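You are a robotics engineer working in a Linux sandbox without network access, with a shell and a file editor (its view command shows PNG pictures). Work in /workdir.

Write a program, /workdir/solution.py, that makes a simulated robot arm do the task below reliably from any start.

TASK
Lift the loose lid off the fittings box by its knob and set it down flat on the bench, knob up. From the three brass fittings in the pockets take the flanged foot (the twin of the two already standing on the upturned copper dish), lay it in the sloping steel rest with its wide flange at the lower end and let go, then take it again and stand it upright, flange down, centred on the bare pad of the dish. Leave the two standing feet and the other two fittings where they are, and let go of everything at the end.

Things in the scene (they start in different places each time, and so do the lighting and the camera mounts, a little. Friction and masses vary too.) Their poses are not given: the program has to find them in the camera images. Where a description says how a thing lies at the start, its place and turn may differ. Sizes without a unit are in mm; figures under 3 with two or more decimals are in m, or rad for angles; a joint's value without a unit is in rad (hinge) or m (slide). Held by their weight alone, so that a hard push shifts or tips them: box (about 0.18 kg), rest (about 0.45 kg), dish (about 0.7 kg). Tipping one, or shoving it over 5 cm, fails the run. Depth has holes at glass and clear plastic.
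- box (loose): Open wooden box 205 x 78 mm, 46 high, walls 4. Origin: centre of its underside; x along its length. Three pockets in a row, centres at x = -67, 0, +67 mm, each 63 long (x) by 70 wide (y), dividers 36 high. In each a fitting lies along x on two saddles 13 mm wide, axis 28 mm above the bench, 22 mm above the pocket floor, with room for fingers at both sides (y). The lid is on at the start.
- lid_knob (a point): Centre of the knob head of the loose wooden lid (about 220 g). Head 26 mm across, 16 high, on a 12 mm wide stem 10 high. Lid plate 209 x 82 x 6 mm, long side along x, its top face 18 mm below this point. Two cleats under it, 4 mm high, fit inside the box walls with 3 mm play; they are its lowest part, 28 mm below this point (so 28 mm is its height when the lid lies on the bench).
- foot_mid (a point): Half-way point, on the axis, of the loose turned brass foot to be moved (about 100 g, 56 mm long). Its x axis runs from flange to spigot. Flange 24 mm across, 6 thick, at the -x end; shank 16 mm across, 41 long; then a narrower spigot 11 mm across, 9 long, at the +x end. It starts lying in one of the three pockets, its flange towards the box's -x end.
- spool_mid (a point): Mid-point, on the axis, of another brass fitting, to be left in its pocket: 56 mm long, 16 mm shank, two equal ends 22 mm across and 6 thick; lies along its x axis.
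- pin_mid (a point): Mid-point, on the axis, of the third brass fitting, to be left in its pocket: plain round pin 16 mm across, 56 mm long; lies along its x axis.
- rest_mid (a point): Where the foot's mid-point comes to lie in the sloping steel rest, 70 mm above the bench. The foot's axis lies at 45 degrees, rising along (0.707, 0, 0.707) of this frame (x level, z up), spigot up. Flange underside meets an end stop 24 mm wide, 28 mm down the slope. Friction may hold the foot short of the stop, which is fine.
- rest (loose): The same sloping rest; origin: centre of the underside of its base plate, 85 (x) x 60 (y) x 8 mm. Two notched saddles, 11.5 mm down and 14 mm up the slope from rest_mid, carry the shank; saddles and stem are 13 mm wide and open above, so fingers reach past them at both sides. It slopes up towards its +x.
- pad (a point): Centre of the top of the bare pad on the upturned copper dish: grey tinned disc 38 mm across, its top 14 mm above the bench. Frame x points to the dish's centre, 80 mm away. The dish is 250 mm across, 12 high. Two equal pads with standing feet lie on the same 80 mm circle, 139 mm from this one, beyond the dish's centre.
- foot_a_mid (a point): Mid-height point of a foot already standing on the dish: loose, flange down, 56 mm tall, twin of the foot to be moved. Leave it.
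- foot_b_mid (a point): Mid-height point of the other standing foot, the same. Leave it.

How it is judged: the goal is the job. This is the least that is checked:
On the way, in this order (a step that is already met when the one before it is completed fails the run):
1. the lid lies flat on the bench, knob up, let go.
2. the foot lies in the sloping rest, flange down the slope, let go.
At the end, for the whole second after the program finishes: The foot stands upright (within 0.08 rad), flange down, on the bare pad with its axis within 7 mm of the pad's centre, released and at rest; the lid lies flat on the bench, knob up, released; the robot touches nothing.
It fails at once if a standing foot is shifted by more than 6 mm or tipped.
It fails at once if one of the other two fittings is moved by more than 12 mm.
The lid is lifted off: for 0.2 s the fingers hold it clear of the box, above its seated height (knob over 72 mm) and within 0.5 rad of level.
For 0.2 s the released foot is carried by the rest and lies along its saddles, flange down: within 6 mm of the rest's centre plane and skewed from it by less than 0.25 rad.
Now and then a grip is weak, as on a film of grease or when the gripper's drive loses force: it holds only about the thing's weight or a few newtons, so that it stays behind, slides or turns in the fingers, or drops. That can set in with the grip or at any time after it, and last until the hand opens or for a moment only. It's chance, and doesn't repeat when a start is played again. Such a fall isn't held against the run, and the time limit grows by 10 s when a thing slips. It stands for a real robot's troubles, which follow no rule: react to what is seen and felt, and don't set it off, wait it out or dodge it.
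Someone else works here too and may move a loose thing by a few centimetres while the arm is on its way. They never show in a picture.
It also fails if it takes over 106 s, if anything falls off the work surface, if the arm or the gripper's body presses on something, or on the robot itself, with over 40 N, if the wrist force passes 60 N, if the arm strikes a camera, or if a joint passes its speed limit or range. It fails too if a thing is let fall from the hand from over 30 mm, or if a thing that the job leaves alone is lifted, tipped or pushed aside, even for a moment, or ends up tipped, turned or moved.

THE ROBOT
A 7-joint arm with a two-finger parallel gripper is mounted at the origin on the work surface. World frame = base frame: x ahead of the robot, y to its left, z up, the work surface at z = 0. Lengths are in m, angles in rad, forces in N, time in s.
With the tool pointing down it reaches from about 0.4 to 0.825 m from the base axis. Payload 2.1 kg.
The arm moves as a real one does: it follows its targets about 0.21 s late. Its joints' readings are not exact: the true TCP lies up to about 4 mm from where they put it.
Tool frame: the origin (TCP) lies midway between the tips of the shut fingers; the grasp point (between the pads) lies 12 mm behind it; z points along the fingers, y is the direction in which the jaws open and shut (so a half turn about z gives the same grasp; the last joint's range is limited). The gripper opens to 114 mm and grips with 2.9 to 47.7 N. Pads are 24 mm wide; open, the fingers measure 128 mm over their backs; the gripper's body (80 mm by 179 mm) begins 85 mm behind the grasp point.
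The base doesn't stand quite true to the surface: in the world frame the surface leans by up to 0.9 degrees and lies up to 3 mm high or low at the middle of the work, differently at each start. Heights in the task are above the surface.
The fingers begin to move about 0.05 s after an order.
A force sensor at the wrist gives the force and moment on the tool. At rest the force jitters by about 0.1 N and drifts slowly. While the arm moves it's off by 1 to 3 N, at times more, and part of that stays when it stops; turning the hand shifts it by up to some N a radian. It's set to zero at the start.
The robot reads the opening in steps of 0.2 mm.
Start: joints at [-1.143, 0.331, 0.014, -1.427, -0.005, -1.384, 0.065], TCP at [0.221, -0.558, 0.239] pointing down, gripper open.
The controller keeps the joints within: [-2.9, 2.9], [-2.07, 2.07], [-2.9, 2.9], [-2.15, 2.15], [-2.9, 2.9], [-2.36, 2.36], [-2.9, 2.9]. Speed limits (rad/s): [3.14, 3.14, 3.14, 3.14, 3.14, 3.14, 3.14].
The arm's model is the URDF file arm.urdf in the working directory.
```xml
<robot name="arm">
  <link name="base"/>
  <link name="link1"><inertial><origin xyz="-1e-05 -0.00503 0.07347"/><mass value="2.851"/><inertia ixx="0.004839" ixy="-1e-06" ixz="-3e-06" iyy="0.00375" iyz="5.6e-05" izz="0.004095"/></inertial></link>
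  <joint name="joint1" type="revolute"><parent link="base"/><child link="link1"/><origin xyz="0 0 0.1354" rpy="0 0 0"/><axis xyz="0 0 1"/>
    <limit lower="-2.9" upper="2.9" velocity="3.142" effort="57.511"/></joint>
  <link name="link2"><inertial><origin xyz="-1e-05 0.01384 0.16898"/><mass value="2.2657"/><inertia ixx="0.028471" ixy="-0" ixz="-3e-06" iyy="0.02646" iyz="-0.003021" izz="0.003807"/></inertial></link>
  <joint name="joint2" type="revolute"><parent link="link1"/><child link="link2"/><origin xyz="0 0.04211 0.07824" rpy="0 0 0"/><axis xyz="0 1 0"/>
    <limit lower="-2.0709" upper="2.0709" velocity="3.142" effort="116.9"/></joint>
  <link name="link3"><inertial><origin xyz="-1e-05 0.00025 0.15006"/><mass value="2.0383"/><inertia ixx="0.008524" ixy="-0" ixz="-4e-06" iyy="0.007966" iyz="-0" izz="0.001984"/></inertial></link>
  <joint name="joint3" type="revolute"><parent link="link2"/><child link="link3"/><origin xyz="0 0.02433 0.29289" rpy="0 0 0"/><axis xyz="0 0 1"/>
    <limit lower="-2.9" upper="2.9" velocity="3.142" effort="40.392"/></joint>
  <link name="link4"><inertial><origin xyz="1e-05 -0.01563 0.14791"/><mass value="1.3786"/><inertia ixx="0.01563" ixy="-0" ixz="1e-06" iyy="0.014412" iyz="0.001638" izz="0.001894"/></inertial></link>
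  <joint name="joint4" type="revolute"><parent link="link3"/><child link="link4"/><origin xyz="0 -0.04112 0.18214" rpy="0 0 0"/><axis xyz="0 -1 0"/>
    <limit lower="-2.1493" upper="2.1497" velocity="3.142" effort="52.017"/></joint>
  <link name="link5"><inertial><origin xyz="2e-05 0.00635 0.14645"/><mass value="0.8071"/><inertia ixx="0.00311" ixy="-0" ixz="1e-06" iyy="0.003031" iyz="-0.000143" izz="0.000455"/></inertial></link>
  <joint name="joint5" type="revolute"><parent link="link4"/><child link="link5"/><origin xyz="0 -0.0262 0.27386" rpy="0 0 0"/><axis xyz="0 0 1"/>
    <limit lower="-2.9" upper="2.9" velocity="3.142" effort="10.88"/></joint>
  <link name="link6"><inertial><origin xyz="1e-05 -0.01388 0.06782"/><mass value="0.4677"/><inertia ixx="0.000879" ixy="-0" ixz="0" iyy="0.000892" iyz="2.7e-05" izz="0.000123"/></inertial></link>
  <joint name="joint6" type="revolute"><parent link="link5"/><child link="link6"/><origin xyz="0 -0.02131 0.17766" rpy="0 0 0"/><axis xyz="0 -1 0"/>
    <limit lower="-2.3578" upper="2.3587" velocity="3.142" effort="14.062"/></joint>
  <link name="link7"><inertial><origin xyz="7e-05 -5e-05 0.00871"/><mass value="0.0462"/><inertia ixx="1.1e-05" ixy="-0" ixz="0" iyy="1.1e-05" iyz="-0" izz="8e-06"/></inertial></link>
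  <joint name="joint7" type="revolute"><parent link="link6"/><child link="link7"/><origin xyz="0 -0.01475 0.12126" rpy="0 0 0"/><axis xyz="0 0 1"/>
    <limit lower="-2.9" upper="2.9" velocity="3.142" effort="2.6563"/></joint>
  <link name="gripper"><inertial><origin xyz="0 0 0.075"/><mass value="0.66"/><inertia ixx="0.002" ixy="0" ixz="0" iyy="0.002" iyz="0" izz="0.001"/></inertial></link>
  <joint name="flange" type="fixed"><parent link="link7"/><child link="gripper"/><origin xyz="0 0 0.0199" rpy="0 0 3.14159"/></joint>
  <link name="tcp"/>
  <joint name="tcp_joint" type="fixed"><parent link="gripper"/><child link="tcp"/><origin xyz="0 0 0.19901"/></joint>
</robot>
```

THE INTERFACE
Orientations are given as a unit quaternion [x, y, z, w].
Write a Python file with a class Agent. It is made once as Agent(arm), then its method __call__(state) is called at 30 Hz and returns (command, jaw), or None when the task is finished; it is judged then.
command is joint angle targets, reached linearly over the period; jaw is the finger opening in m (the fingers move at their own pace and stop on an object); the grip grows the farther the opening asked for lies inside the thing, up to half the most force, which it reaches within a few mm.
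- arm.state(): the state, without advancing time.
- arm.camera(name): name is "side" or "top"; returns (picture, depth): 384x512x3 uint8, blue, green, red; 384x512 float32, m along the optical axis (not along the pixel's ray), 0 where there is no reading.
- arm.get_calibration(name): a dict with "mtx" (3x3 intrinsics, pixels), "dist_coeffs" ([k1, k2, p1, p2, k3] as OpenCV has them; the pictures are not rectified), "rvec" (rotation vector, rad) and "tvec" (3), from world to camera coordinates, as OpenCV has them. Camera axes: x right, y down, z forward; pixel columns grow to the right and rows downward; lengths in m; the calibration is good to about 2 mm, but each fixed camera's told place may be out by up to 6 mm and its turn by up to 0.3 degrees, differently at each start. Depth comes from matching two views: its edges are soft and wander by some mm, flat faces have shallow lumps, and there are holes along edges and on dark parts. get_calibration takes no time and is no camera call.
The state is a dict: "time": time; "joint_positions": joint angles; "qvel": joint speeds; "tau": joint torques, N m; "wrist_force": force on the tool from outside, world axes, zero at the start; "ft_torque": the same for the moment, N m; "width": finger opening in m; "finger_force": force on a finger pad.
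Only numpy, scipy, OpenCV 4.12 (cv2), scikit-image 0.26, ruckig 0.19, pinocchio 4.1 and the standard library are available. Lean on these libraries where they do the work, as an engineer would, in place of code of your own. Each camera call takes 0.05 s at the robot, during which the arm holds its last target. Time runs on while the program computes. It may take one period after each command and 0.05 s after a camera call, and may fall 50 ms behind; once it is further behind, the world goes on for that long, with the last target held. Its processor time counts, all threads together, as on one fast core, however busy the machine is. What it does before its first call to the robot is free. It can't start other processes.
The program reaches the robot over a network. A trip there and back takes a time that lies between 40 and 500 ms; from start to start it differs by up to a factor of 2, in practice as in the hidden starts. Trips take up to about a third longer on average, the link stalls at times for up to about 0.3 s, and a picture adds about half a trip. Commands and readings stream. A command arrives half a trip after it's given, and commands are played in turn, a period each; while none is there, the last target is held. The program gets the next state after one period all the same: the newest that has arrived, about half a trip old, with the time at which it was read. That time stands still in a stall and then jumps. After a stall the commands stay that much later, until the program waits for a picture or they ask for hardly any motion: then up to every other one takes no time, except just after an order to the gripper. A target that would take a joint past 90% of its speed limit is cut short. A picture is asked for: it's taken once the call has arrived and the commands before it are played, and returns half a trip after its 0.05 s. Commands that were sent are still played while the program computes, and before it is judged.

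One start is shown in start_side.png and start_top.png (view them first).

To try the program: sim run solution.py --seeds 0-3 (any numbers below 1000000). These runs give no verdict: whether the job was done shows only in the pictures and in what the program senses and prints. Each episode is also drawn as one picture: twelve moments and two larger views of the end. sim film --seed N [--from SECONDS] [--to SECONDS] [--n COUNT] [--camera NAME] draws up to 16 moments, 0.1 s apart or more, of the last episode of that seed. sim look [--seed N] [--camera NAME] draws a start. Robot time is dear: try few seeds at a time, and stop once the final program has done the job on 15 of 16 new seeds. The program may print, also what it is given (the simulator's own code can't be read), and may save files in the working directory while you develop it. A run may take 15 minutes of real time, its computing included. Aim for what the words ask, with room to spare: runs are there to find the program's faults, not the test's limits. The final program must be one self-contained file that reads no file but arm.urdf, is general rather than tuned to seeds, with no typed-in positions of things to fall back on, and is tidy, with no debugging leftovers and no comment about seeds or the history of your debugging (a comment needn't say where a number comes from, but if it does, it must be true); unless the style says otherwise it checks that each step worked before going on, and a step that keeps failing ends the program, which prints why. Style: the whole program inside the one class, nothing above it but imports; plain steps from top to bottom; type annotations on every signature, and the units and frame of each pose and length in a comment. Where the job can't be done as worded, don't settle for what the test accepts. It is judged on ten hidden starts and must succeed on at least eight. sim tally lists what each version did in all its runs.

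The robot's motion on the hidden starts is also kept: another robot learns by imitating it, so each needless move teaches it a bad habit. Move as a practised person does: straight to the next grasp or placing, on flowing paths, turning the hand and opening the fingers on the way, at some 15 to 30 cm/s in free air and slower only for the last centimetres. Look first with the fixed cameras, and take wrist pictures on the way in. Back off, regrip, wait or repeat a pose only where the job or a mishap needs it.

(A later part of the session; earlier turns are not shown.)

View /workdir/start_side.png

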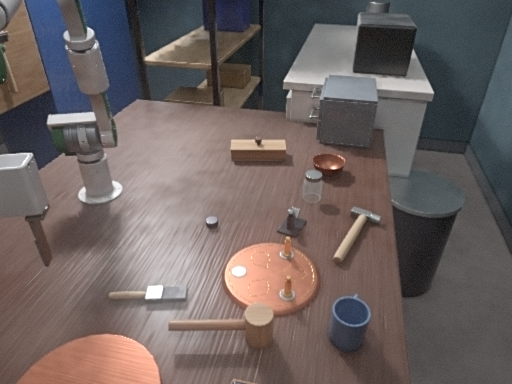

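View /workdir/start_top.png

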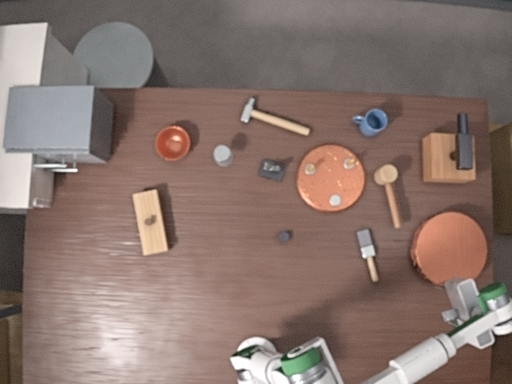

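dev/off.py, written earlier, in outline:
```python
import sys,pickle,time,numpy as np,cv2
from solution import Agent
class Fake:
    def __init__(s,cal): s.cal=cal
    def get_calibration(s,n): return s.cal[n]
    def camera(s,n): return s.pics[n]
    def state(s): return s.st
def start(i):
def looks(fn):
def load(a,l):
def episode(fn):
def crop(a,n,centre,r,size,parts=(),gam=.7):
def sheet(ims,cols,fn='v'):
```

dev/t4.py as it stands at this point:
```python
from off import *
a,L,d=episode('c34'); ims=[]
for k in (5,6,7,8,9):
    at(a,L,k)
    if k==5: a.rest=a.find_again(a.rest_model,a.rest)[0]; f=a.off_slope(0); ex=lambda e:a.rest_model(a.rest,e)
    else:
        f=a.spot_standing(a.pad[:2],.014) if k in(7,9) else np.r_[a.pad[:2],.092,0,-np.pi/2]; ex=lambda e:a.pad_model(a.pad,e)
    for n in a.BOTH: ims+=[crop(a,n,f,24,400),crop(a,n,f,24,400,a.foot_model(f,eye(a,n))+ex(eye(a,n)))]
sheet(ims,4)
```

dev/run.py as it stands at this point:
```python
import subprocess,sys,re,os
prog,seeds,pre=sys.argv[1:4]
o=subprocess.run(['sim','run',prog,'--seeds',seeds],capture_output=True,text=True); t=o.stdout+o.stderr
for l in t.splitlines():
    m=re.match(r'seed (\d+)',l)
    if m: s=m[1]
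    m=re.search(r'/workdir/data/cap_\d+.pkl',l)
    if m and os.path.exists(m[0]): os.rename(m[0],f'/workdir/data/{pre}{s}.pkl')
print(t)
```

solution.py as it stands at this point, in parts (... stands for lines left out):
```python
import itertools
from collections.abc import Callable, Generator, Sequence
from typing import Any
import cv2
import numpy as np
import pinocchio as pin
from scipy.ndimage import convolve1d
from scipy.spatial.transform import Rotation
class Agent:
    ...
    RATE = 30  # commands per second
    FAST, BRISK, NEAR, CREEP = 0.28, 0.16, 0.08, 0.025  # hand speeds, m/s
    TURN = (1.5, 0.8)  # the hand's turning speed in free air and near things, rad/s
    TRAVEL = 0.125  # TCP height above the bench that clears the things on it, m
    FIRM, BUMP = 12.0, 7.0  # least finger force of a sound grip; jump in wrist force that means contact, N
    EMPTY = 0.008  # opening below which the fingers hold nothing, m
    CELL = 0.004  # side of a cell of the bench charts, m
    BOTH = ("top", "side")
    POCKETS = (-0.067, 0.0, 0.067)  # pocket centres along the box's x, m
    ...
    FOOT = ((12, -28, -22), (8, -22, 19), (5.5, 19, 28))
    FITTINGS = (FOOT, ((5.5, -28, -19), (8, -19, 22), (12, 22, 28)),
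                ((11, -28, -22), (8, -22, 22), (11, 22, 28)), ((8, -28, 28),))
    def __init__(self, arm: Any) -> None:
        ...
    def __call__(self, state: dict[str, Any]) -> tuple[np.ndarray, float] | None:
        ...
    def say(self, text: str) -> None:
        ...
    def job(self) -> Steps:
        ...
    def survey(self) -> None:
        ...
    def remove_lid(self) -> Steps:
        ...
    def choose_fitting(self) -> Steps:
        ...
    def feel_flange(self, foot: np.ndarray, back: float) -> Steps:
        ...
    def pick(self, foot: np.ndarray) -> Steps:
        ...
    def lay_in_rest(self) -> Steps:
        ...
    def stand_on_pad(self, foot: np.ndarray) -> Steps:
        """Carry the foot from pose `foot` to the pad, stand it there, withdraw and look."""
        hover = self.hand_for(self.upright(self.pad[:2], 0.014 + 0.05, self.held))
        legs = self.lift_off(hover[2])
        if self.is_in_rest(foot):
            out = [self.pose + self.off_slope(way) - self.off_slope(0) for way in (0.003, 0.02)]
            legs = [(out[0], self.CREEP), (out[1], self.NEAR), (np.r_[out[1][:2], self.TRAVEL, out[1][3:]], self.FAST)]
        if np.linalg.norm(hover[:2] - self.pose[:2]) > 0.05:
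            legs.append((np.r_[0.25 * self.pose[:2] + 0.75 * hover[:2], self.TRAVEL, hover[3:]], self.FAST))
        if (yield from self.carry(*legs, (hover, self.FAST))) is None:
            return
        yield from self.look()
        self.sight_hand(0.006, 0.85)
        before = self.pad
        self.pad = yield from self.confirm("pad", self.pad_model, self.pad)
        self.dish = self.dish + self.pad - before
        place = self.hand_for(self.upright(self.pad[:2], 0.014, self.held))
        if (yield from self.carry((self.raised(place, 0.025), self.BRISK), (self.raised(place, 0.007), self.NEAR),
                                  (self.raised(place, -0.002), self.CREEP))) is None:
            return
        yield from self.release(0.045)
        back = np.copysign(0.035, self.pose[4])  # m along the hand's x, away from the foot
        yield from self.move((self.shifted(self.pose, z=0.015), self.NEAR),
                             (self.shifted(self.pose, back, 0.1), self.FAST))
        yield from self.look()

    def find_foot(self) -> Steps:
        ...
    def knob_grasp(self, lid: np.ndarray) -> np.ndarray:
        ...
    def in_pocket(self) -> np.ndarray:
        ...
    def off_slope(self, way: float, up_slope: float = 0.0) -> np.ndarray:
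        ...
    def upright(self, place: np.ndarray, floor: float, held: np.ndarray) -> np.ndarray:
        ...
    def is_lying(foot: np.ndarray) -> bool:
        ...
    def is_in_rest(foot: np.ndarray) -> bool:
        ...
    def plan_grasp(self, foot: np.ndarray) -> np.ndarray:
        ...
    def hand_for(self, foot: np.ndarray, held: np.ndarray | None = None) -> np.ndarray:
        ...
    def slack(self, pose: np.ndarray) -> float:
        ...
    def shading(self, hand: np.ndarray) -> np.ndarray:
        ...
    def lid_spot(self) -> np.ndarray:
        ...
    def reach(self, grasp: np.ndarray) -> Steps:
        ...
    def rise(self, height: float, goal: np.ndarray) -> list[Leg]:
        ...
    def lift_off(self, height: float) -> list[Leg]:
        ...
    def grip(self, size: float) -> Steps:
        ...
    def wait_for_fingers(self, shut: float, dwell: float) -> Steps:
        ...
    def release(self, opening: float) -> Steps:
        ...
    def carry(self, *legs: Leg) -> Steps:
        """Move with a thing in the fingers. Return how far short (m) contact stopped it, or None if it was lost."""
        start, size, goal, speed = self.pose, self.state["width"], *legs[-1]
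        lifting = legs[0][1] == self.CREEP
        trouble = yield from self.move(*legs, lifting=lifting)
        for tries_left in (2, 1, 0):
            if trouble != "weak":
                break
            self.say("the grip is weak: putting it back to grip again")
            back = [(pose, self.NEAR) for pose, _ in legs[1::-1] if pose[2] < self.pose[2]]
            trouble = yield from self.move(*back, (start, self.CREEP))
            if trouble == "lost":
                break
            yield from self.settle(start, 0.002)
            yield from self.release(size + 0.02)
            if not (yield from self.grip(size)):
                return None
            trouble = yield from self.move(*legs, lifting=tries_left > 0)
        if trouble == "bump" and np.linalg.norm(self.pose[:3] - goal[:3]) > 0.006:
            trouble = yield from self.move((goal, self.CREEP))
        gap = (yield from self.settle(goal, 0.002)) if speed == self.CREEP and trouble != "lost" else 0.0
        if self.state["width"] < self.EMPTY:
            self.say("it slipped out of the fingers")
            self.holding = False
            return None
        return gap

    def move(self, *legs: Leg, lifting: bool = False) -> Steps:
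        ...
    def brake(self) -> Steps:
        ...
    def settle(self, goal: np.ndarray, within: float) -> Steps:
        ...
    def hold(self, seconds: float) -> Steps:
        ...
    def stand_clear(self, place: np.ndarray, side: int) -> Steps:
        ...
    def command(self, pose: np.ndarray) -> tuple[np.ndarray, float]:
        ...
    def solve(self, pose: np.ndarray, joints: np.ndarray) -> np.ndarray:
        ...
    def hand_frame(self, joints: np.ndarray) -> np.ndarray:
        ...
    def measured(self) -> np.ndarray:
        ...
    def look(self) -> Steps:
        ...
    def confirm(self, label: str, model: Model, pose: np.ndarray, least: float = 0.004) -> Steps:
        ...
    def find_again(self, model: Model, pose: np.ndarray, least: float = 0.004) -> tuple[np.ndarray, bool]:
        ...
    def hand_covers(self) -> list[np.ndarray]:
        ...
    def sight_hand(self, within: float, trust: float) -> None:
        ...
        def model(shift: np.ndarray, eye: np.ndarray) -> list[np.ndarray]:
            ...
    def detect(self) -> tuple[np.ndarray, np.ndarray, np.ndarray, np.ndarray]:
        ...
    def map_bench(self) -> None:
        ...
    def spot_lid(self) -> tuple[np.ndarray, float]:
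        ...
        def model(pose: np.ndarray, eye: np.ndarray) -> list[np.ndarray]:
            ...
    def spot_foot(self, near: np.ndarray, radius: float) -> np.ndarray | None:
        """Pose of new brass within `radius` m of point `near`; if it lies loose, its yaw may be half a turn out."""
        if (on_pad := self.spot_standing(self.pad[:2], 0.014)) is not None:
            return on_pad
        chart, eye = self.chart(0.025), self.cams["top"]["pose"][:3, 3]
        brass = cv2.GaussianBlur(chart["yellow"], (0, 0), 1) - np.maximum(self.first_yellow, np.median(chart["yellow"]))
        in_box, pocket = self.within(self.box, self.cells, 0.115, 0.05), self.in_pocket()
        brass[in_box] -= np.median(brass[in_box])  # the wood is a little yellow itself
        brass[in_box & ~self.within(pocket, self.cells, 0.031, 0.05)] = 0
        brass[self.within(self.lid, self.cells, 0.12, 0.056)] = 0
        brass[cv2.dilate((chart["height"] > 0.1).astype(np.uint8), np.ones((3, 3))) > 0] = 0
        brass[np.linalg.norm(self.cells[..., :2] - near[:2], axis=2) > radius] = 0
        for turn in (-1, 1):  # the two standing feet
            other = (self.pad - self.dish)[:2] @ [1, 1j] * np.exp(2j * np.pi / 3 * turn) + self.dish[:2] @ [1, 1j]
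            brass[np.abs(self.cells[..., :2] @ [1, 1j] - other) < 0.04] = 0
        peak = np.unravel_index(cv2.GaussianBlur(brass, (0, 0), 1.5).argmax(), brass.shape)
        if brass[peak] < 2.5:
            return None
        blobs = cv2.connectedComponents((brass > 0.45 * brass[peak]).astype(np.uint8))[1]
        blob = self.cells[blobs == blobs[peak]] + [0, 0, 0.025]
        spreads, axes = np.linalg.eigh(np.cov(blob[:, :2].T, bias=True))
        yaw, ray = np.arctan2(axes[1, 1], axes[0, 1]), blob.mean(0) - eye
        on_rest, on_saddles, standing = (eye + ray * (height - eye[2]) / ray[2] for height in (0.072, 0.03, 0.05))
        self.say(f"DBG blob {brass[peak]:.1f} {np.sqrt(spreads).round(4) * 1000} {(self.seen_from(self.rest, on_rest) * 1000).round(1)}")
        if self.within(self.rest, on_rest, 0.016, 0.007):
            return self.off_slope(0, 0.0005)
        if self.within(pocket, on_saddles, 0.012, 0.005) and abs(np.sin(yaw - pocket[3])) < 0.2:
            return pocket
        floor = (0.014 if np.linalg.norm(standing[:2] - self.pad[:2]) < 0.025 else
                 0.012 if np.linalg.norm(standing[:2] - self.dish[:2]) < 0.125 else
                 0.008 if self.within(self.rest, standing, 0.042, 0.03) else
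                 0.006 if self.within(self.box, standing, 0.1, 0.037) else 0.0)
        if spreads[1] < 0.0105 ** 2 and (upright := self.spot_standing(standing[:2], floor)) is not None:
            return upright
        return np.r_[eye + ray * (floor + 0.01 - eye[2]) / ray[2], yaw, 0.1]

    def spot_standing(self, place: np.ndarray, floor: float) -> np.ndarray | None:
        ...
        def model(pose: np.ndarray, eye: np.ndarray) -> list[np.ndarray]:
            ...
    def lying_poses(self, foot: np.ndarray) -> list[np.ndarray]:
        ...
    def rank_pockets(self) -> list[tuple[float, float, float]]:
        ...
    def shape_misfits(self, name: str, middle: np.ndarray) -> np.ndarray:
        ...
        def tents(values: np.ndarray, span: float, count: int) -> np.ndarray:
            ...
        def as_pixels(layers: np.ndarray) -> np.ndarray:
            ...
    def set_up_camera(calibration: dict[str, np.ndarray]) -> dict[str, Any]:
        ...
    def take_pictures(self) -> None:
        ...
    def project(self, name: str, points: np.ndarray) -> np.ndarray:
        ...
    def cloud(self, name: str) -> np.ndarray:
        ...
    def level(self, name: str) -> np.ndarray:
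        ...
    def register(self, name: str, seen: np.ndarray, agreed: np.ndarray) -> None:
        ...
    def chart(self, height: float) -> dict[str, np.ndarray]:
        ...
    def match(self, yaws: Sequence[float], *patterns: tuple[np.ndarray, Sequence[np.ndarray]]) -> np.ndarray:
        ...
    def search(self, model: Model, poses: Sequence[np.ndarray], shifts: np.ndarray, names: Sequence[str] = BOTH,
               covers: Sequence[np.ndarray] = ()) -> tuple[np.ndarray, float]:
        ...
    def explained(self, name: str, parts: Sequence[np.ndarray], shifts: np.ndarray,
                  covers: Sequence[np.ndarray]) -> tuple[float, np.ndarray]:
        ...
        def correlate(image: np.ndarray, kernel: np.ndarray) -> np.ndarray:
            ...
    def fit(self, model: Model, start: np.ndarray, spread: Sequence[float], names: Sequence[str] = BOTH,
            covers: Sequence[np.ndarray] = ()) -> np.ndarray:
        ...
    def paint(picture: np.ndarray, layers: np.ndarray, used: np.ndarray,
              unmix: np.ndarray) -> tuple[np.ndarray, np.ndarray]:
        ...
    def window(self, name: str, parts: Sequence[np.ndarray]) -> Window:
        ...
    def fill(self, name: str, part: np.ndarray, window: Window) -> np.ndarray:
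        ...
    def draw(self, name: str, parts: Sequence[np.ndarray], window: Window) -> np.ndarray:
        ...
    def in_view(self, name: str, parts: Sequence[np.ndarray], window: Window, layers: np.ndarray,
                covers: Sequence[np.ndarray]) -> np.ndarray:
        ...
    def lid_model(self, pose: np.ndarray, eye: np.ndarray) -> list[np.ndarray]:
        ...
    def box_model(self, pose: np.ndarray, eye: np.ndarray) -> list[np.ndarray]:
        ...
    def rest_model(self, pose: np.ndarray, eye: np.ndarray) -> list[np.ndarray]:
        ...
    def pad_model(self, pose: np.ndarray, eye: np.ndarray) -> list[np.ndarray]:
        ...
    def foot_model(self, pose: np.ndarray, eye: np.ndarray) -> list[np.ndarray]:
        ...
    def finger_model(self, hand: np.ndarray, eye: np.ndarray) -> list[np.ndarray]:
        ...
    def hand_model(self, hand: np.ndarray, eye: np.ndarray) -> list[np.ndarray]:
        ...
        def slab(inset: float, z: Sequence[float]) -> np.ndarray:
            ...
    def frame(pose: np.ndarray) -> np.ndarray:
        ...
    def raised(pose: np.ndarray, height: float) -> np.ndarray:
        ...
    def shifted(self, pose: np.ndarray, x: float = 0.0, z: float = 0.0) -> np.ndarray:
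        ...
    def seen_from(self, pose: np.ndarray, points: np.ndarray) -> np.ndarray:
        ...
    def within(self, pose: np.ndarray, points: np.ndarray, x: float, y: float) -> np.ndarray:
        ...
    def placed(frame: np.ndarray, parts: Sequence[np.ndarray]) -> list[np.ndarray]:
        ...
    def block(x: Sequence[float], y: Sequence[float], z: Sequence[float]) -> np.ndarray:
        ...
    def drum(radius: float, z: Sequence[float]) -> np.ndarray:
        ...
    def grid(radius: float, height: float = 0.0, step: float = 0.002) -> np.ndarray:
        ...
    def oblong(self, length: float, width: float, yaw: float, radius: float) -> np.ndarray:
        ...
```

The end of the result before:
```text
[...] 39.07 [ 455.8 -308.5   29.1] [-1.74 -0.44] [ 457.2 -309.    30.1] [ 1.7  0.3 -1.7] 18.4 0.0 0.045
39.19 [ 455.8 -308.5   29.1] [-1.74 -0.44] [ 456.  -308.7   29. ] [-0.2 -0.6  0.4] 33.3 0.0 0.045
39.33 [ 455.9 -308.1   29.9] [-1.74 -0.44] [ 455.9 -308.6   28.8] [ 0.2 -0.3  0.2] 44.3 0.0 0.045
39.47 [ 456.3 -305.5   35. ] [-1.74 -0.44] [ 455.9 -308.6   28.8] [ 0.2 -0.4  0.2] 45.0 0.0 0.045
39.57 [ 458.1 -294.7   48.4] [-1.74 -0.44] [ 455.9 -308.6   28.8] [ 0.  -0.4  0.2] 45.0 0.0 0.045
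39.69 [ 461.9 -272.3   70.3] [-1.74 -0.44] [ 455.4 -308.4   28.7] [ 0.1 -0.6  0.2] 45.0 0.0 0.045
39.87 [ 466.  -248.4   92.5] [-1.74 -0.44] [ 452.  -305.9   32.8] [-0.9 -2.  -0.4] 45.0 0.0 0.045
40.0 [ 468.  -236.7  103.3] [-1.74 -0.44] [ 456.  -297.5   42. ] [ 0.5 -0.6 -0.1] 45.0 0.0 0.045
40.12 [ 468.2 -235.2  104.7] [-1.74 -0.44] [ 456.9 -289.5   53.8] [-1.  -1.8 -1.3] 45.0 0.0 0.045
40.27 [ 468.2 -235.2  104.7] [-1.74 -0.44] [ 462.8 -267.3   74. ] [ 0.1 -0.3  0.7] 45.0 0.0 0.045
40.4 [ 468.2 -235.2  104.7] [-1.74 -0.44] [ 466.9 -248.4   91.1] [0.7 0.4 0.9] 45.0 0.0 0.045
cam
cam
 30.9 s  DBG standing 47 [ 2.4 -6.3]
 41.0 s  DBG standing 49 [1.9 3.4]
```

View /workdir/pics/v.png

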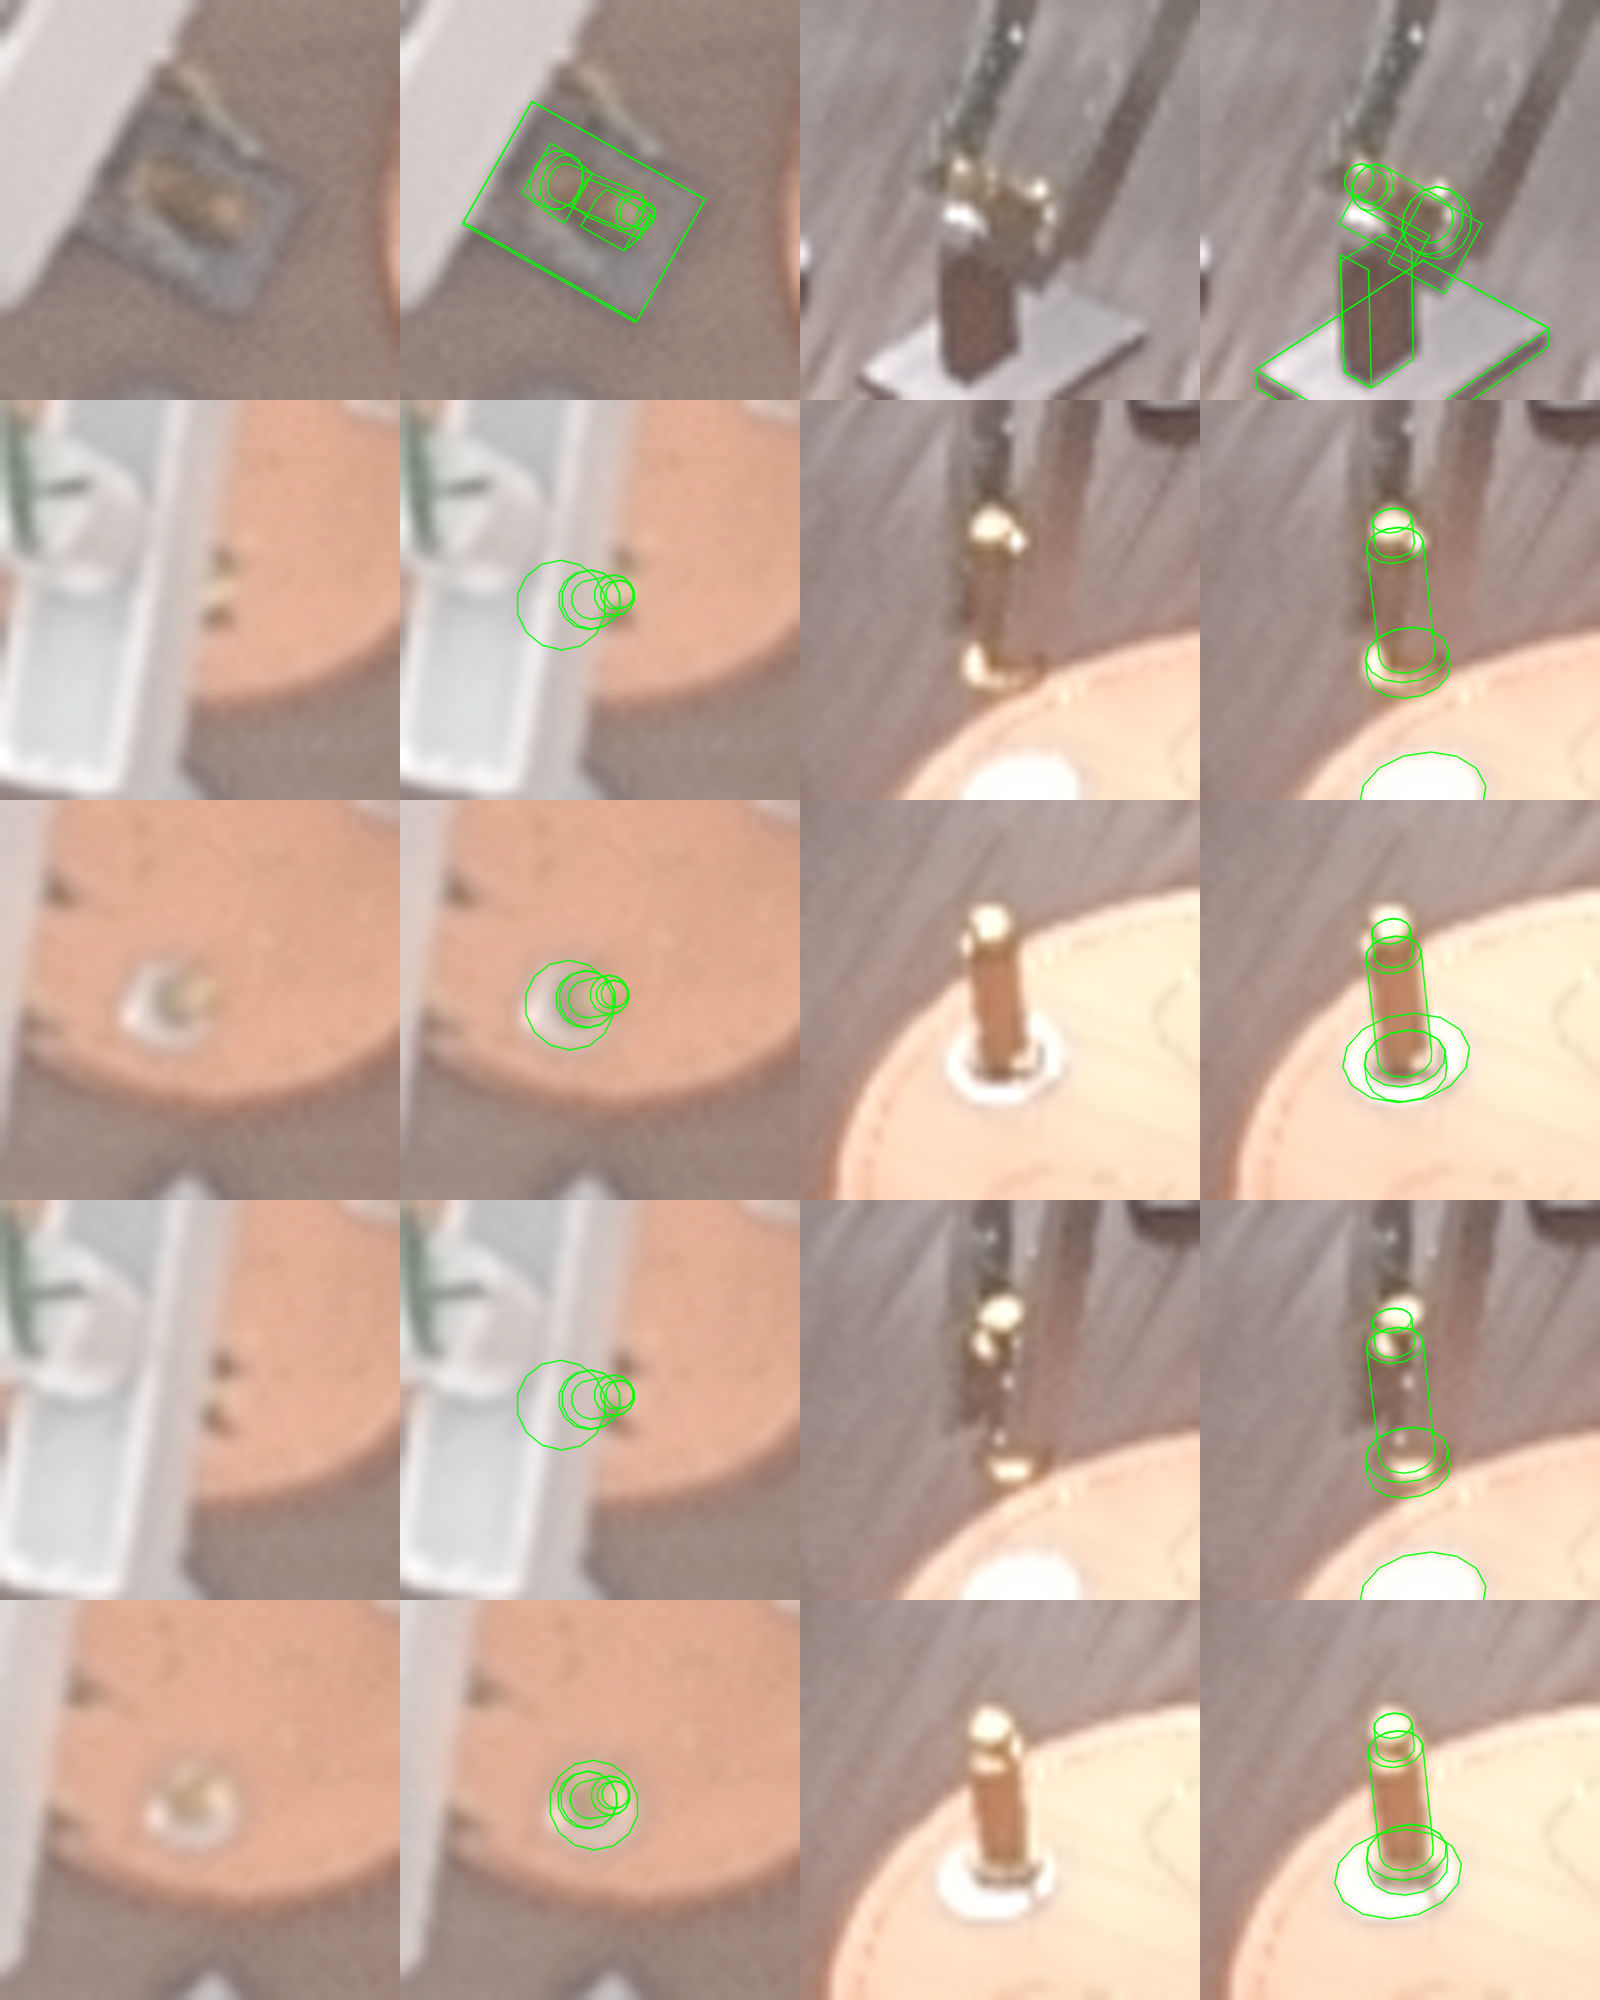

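```bash
cd /workdir && export OMP_NUM_THREADS=1 && cat > dev/t4.py <<'E'
from off import *
for fn in ['b0','b2']+[f'c{i}' for i in range(20,35)]:
    d,L=looks(fn); o=[]
    for n,w in (('side',np.s_[10:90,330:480]),('top',np.s_[90:160,20:110])):
        G=[cv2.cvtColor(l['pics'][n][0],cv2.COLOR_BGR2GRAY)[w].astype(float) for l in L]
        o.append(' '.join(f'{np.std(G[k]-G[k-1]):.1f}' for k in range(1,len(G))))
    print(fn,' | '.join(o))
E
python dev/t4.py
```

```text
b0 4.4 4.3 4.2 4.3 4.3 4.4 4.3 | 2.7 3.2 2.9 2.5 2.6 2.7 2.4
b2 5.3 5.1 5.1 5.8 4.7 5.1 5.0 | 5.2 8.1 10.8 3.5 3.3 2.6 2.4
c20 5.6 5.0 23.6 23.5 4.1 4.3 4.3 4.2 4.3 | 3.5 4.2 3.8 2.9 2.8 2.8 2.7 2.9 3.2
c21 3.9 3.8 3.8 3.7 3.7 3.9 3.8 | 3.6 3.1 3.1 2.7 2.7 2.6 2.6
c22 5.2 5.2 5.1 5.2 5.1 5.1 5.0 | 2.6 2.5 2.5 2.6 2.5 2.6 2.6
c23 3.9 3.8 3.8 3.7 3.7 3.9 3.8 | 4.2 3.1 3.0 2.8 2.7 2.7 2.7
c24 4.0 3.8 3.7 3.8 3.7 3.7 3.7 | 4.4 2.7 2.5 2.5 2.5 2.6 2.3
c25 3.2 3.2 3.1 3.2 3.2 3.3 3.2 | 3.6 2.5 2.7 2.6 2.5 3.0 2.4
c26 4.1 4.0 5.4 5.4 4.0 4.0 4.0 | 6.7 4.1 4.2 2.6 3.8 4.5 2.4
c27 3.7 3.7 3.7 3.8 3.7 3.7 3.7 | 2.4 2.8 2.9 2.3 2.3 2.3 2.3
c28 4.2 4.4 4.2 4.1 3.8 4.0 4.0 | 2.5 2.5 2.5 2.5 2.3 2.4 2.2
c29 3.7 3.6 3.7 5.0 4.8 18.9 18.5 4.8 | 4.8 4.5 26.7 26.3 2.6 35.5 36.0 7.1
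c30 5.4 5.4 4.0 4.0 4.0 4.0 5.4 | 5.3 3.6 3.6 2.5 3.3 4.0 2.3
c31 4.5 4.5 4.5 5.9 4.2 5.1 4.5 | 3.1 3.9 3.9 3.1 2.5 2.5 2.5
c32 5.1 4.0 23.5 22.9 8.3 5.2 4.2 | 4.7 4.4 4.5 2.7 3.9 3.9 3.8
c33 3.8 3.7 3.6 3.6 3.6 3.7 3.7 | 5.5 5.2 5.1 2.6 5.0 5.0 2.5
c34 3.2 3.1 3.2 3.2 3.2 3.2 3.2 3.2 3.2 | 2.3 2.4 2.4 2.4 2.4 2.4 2.3 2.3 2.3
```

```bash
cd /workdir && export OMP_NUM_THREADS=1 && cat > dev/t4.py <<'E'
from off import *
for fn in ['b0','b2','b3']+[f'c{i}' for i in list(range(20,29))+list(range(30,35))]:
    a,L,d=episode(fn); at(a,L,4); a.rest=a.find_again(a.rest_model,a.rest)[0]; o=[]
    for k in(5,7):
        at(a,L,k); ch=a.chart(.072); w=ch['warmth']
        f=lambda y:w[a.within(a.rest+np.r_[a.frame(a.rest)[:3,1]*y,0,0],a.cells,.018,.004)].mean()
        o.append(np.array([f(y) for y in np.arange(-.02,.021,.005)]).round(0))
        o.append(np.median(w).round())
    print(fn,*o)
E
python dev/t4.py
```

```text
b0 [ 6. 12. 21. 33. 37. 30. 17.  8.  5.] 25.0 [-1. -1. -1.  0.  1.  0.  0.  0.  4.] 26.0
b2 [ 7. 13. 24. 34. 38. 31. 20. 11.  8.] 22.0 [-3. -2. -1. -0.  0.  0.  0.  3.  7.] 22.0
b3 [ 9. 11. 15. 21. 24. 22. 15.  8.  7.] 23.0 [-2. -1. -0.  1.  1.  1.  2.  7. 13.] 25.0
c20 [ 5.  7. 15. 26. 30. 25. 14.  6.  4.] 20.0 [ 0. -0. -0.  0.  0.  0.  0.  0.  2.] 20.0
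c21 [ 9. 12. 17. 23. 24. 19. 12.  7.  7.] 24.0 [-6. -5. -4. -4. -4. -5. -4. -4. -3.] 24.0
c22 [13. 20. 29. 38. 41. 32. 17.  8.  7.] 24.0 [-6. -6. -6. -5. -4. -3. -2.  2.  8.] 25.0
c23 [ 6.  9. 16. 22. 23. 17. 10.  4.  5.] 22.0 [-1. -1. -1. -1. -1. -1. -0.  2.  5.] 22.0
c24 [ 7.  9. 13. 19. 23. 18. 11.  7.  8.] 24.0 [-1. -1.  0.  1.  1.  1.  0.  0.  4.] 26.0
c25 [ 9. 11. 17. 25. 28. 24. 16.  9.  8.] 20.0 [1. 1. 2. 2. 2. 2. 2. 4. 7.] 21.0
c26 [ 6.  6. 13. 18. 20. 19. 10.  6.  7.] 15.0 [-1. -1. -1. -1. -1. -1. -1.  1.  3.] 16.0
c27 [14. 16. 21. 33. 36. 31. 21. 10.  8.] 25.0 [-1. -0.  0.  0.  0.  0.  1.  5. 11.] 25.0
c28 [13. 15. 20. 31. 32. 26. 17.  7.  9.] 24.0 [-1. -1.  0.  1.  0.  0.  0.  3.  8.] 24.0
c30 [ 8.  9. 11. 15. 16. 14. 12. 11. 12.] 20.0 [ 1.  2.  2.  2.  2.  3.  4.  9. 16.] 22.0
c31 [ 8. 11. 18. 28. 33. 29. 18. 12. 10.] 25.0 [3. 3. 3. 3. 3. 3. 2. 2. 1.] 25.0
c32 [ 7.  9. 15. 22. 25. 20. 13.  7.  7.] 22.0 [1. 1. 1. 1. 0. 0. 1. 1. 1.] 23.0
c33 [11. 13. 20. 29. 29. 24. 16.  9. 10.] 24.0 [-1. -1. -1.  0.  1.  1.  3. 10. 16.] 25.0
c34 [ 7. 12. 18. 24. 26. 22. 15.  9.  8.] 18.0 [-0. -0.  0.  1.  1.  1.  2.  2.  3.] 19.0
```

```bash
cd /workdir && export OMP_NUM_THREADS=1 && python - <<'E'
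s=open('solution.py').read()
def R(a,b):
    global s
    assert s.count(a)==1,a
    s=s.replace(a,b)
R('''        """Pose of new brass within `radius` m of point `near`; if it lies loose, its yaw may be half a turn out."""
        if (on_pad := self.spot_standing(self.pad[:2], 0.014)) is not None:
            return on_pad
''','''        """Pose of the foot on the pad or in the rest, or else within `radius` m of point `near`."""
        if (on_pad := self.spot_standing(self.pad[:2], 0.014)) is not None:
            return on_pad
        warmth = self.chart(0.072)["warmth"]
        slope, wider = (warmth[self.within(self.rest, self.cells, 0.018, half)].mean() for half in (0.004, 0.016))
        self.say(f"DBG slope {slope:.1f} {wider:.1f}")
        if slope > max(9.0, wider + 0.5):  # brass along the middle of the grey steel
            return self.off_slope(-0.002, 0.001)
        return self.spot_brass(near, radius)

    def spot_brass(self, near: np.ndarray, radius: float) -> np.ndarray | None:
        """Pose of new brass within `radius` m of point `near`; if it lies loose, its yaw may be half a turn out."""
''')
R("on_rest, on_saddles, standing = (eye + ray * (height - eye[2]) / ray[2] for height in (0.072, 0.03, 0.05))","on_saddles, standing = (eye + ray * (height - eye[2]) / ray[2] for height in (0.03, 0.05))")
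R(''' {(self.seen_from(self.rest, on_rest) * 1000).round(1)}")
        if self.within(self.rest, on_rest, 0.016, 0.007):
            return self.off_slope(0, 0.0005)
''',''' {blob.mean(0).round(3)} {yaw:.2f}")
''')
R("gap = (yield from self.settle(goal, 0.002)) if","gap = (yield from self.settle(goal, 0.0035)) if")
R("(self.raised(place, -0.002), self.CREEP)","(self.raised(place, -0.001), self.CREEP)")
open('solution.py','w').write(s)
E
cat > dev/fault.py <<'E'

_B=Agent
class Agent(_B):
    """FAULTS: list of (kind, metres moved since the grip); each is used once, in order."""
    def __init__(s,arm): super().__init__(arm); s.todo=list(FAULTS); s.t0=None; s.p0=None; s.n=0
    def __call__(s,st):
        if s.t0 is not None and st['width']>s.w+.0003: st=dict(st,width=s.w,finger_force=23.8)
        r=super().__call__(st)
        if r is None: return r
        if not s.holding: s.p0=None
        elif s.p0 is None: s.p0=s.pose.copy(); s.kind='lid' if st['width']>.02 else 'box' if abs(np.sin(s.held[4]))<.5 else 'rest'
        if s.todo and s.p0 is not None and s.t0 is None and s.kind==s.todo[0][0] and np.linalg.norm((s.pose-s.p0)[:3])>s.todo[0][1]:
            print('FAULT',s.todo[0],round(st['time'],1)); s.todo.pop(0); s.t0=st['time']; s.w=st['width']; s.n=0
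        if s.t0 is not None:
            s.n+=1
            if s.n>30: s.t0=None
            if s.n<20: return r[0],s.w+(.002 if s.kind=='lid' else .009)
        return r
E
cat > dev/gof.sh <<'E'
cd /workdir; (cat solution.py dev/rec.py; echo "FAULTS=$3"; cat dev/fault.py) > dev/faulty_$2.py; python dev/run.py dev/faulty_$2.py $1 $2 | grep -v -e 'data/cap_' -e 'printed:' -e 'DBG hand' | sed 's/(forces smoothed.*limit)//'
E
bash dev/gof.sh 29 f "[('lid',.002),('box',.002),('box',.16)]"; bash dev/gof.sh 30 g "[('lid',.11),('rest',.03)]";  bash dev/gof.sh 31 h "[('rest',.002),('rest',.33)]"
```

```text
seed 29: ran (58.29 s, 1.88 s of it while the program computed)
  peaks : {'wrist_N': 18.2, 'joint_speed': 0.59}
    FAULT ('lid', 0.002) 8.0
      8.8 s  the grip is weak: putting it back to grip again
     10.0 s  it slipped out of the fingers
     19.4 s  the lid lies on the bench
     20.3 s  the box has moved by 11 mm
     20.3 s  DBG pockets [(-20.35, 0.0, 0), (-19.49, 0.0, 3), (-19.19, -0.067, 0)]
     22.9 s  the foot is in the pocket at +0 mm (seen)
    FAULT ('box', 0.002) 24.8
    FAULT ('box', 0.16) 25.8
     26.5 s  it slipped out of the fingers
     26.5 s  looking for the foot
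     29.0 s  DBG slope -3.1 -2.9
     29.0 s  DBG blob 15.8 [ 5.7 15.1] [0.578 0.402 0.025] 2.98
     38.0 s  DBG slope 31.6 20.3
     38.0 s  the foot lies in the rest
     49.5 s  DBG standing 56 [ 4.  -5.5]
     49.5 s  the foot stands 6.8 mm from the pad's centre
     56.8 s  DBG standing 72 [1.5 0.8]
     56.8 s  the foot stands 1.7 mm from the pad's centre
seed 29 drawn, picture: /workdir/pics/film_48_29.png
1 run

seed 30: ran (49.79 s, 1.59 s of it while the program computed)
  peaks : {'wrist_N': 14.01, 'joint_speed': 0.55}
    FAULT ('lid', 0.11) 7.8
      8.3 s  it slipped out of the fingers
     17.5 s  the lid lies on the bench
     18.5 s  DBG pockets [(-22.66, -0.067, 0), (-21.8, 0.067, 0), (-21.51, -0.067, 3)]
     21.0 s  the foot is in the pocket at -67 mm (seen)
     28.2 s  DBG slope 15.9 13.0
     28.2 s  the foot lies in the rest
    FAULT ('rest', 0.03) 31.4
     33.2 s  it slipped out of the fingers
     33.2 s  looking for the foot
     35.4 s  DBG slope 22.7 17.7
     35.4 s  the foot lies in the rest
     38.6 s  the grip is weak: putting it back to grip again
     40.5 s  the grip is weak: putting it back to grip again
     48.3 s  DBG standing 40 [ 1.  -1.5]
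     48.3 s  the foot stands 1.8 mm from the pad's centre
seed 30 drawn, picture: /workdir/pics/film_49_30.png
1 run

seed 31: ran (38.43 s, 1.52 s of it while the program computed)
  peaks : {'wrist_N': 26.07, 'joint_speed': 0.56}; upsets: ['rest was moved 18 mm at 3.5 s']
      9.5 s  the lid lies on the bench
     10.2 s  DBG pockets [(-20.01, -0.067, 0), (-17.84, 0.0, 0), (-17.57, -0.067, 3)]
     12.6 s  the foot is in the pocket at -67 mm (seen)
     17.0 s  the rest has moved by 18 mm
     19.4 s  DBG slope 32.9 22.1
     19.4 s  the foot lies in the rest
    FAULT ('rest', 0.002) 22.2
     22.9 s  the grip is weak: putting it back to grip again
     25.1 s  the fingers shut to 11.2 mm, not 15 mm
     25.4 s  looking for the foot
     28.0 s  DBG slope 38.9 26.9
     28.0 s  the foot lies in the rest
     37.0 s  DBG standing 55 [1.2 2.3]
     37.0 s  the foot stands 2.6 mm from the pad's centre
seed 31 drawn, picture: /workdir/pics/film_50_31.png
1 run
```

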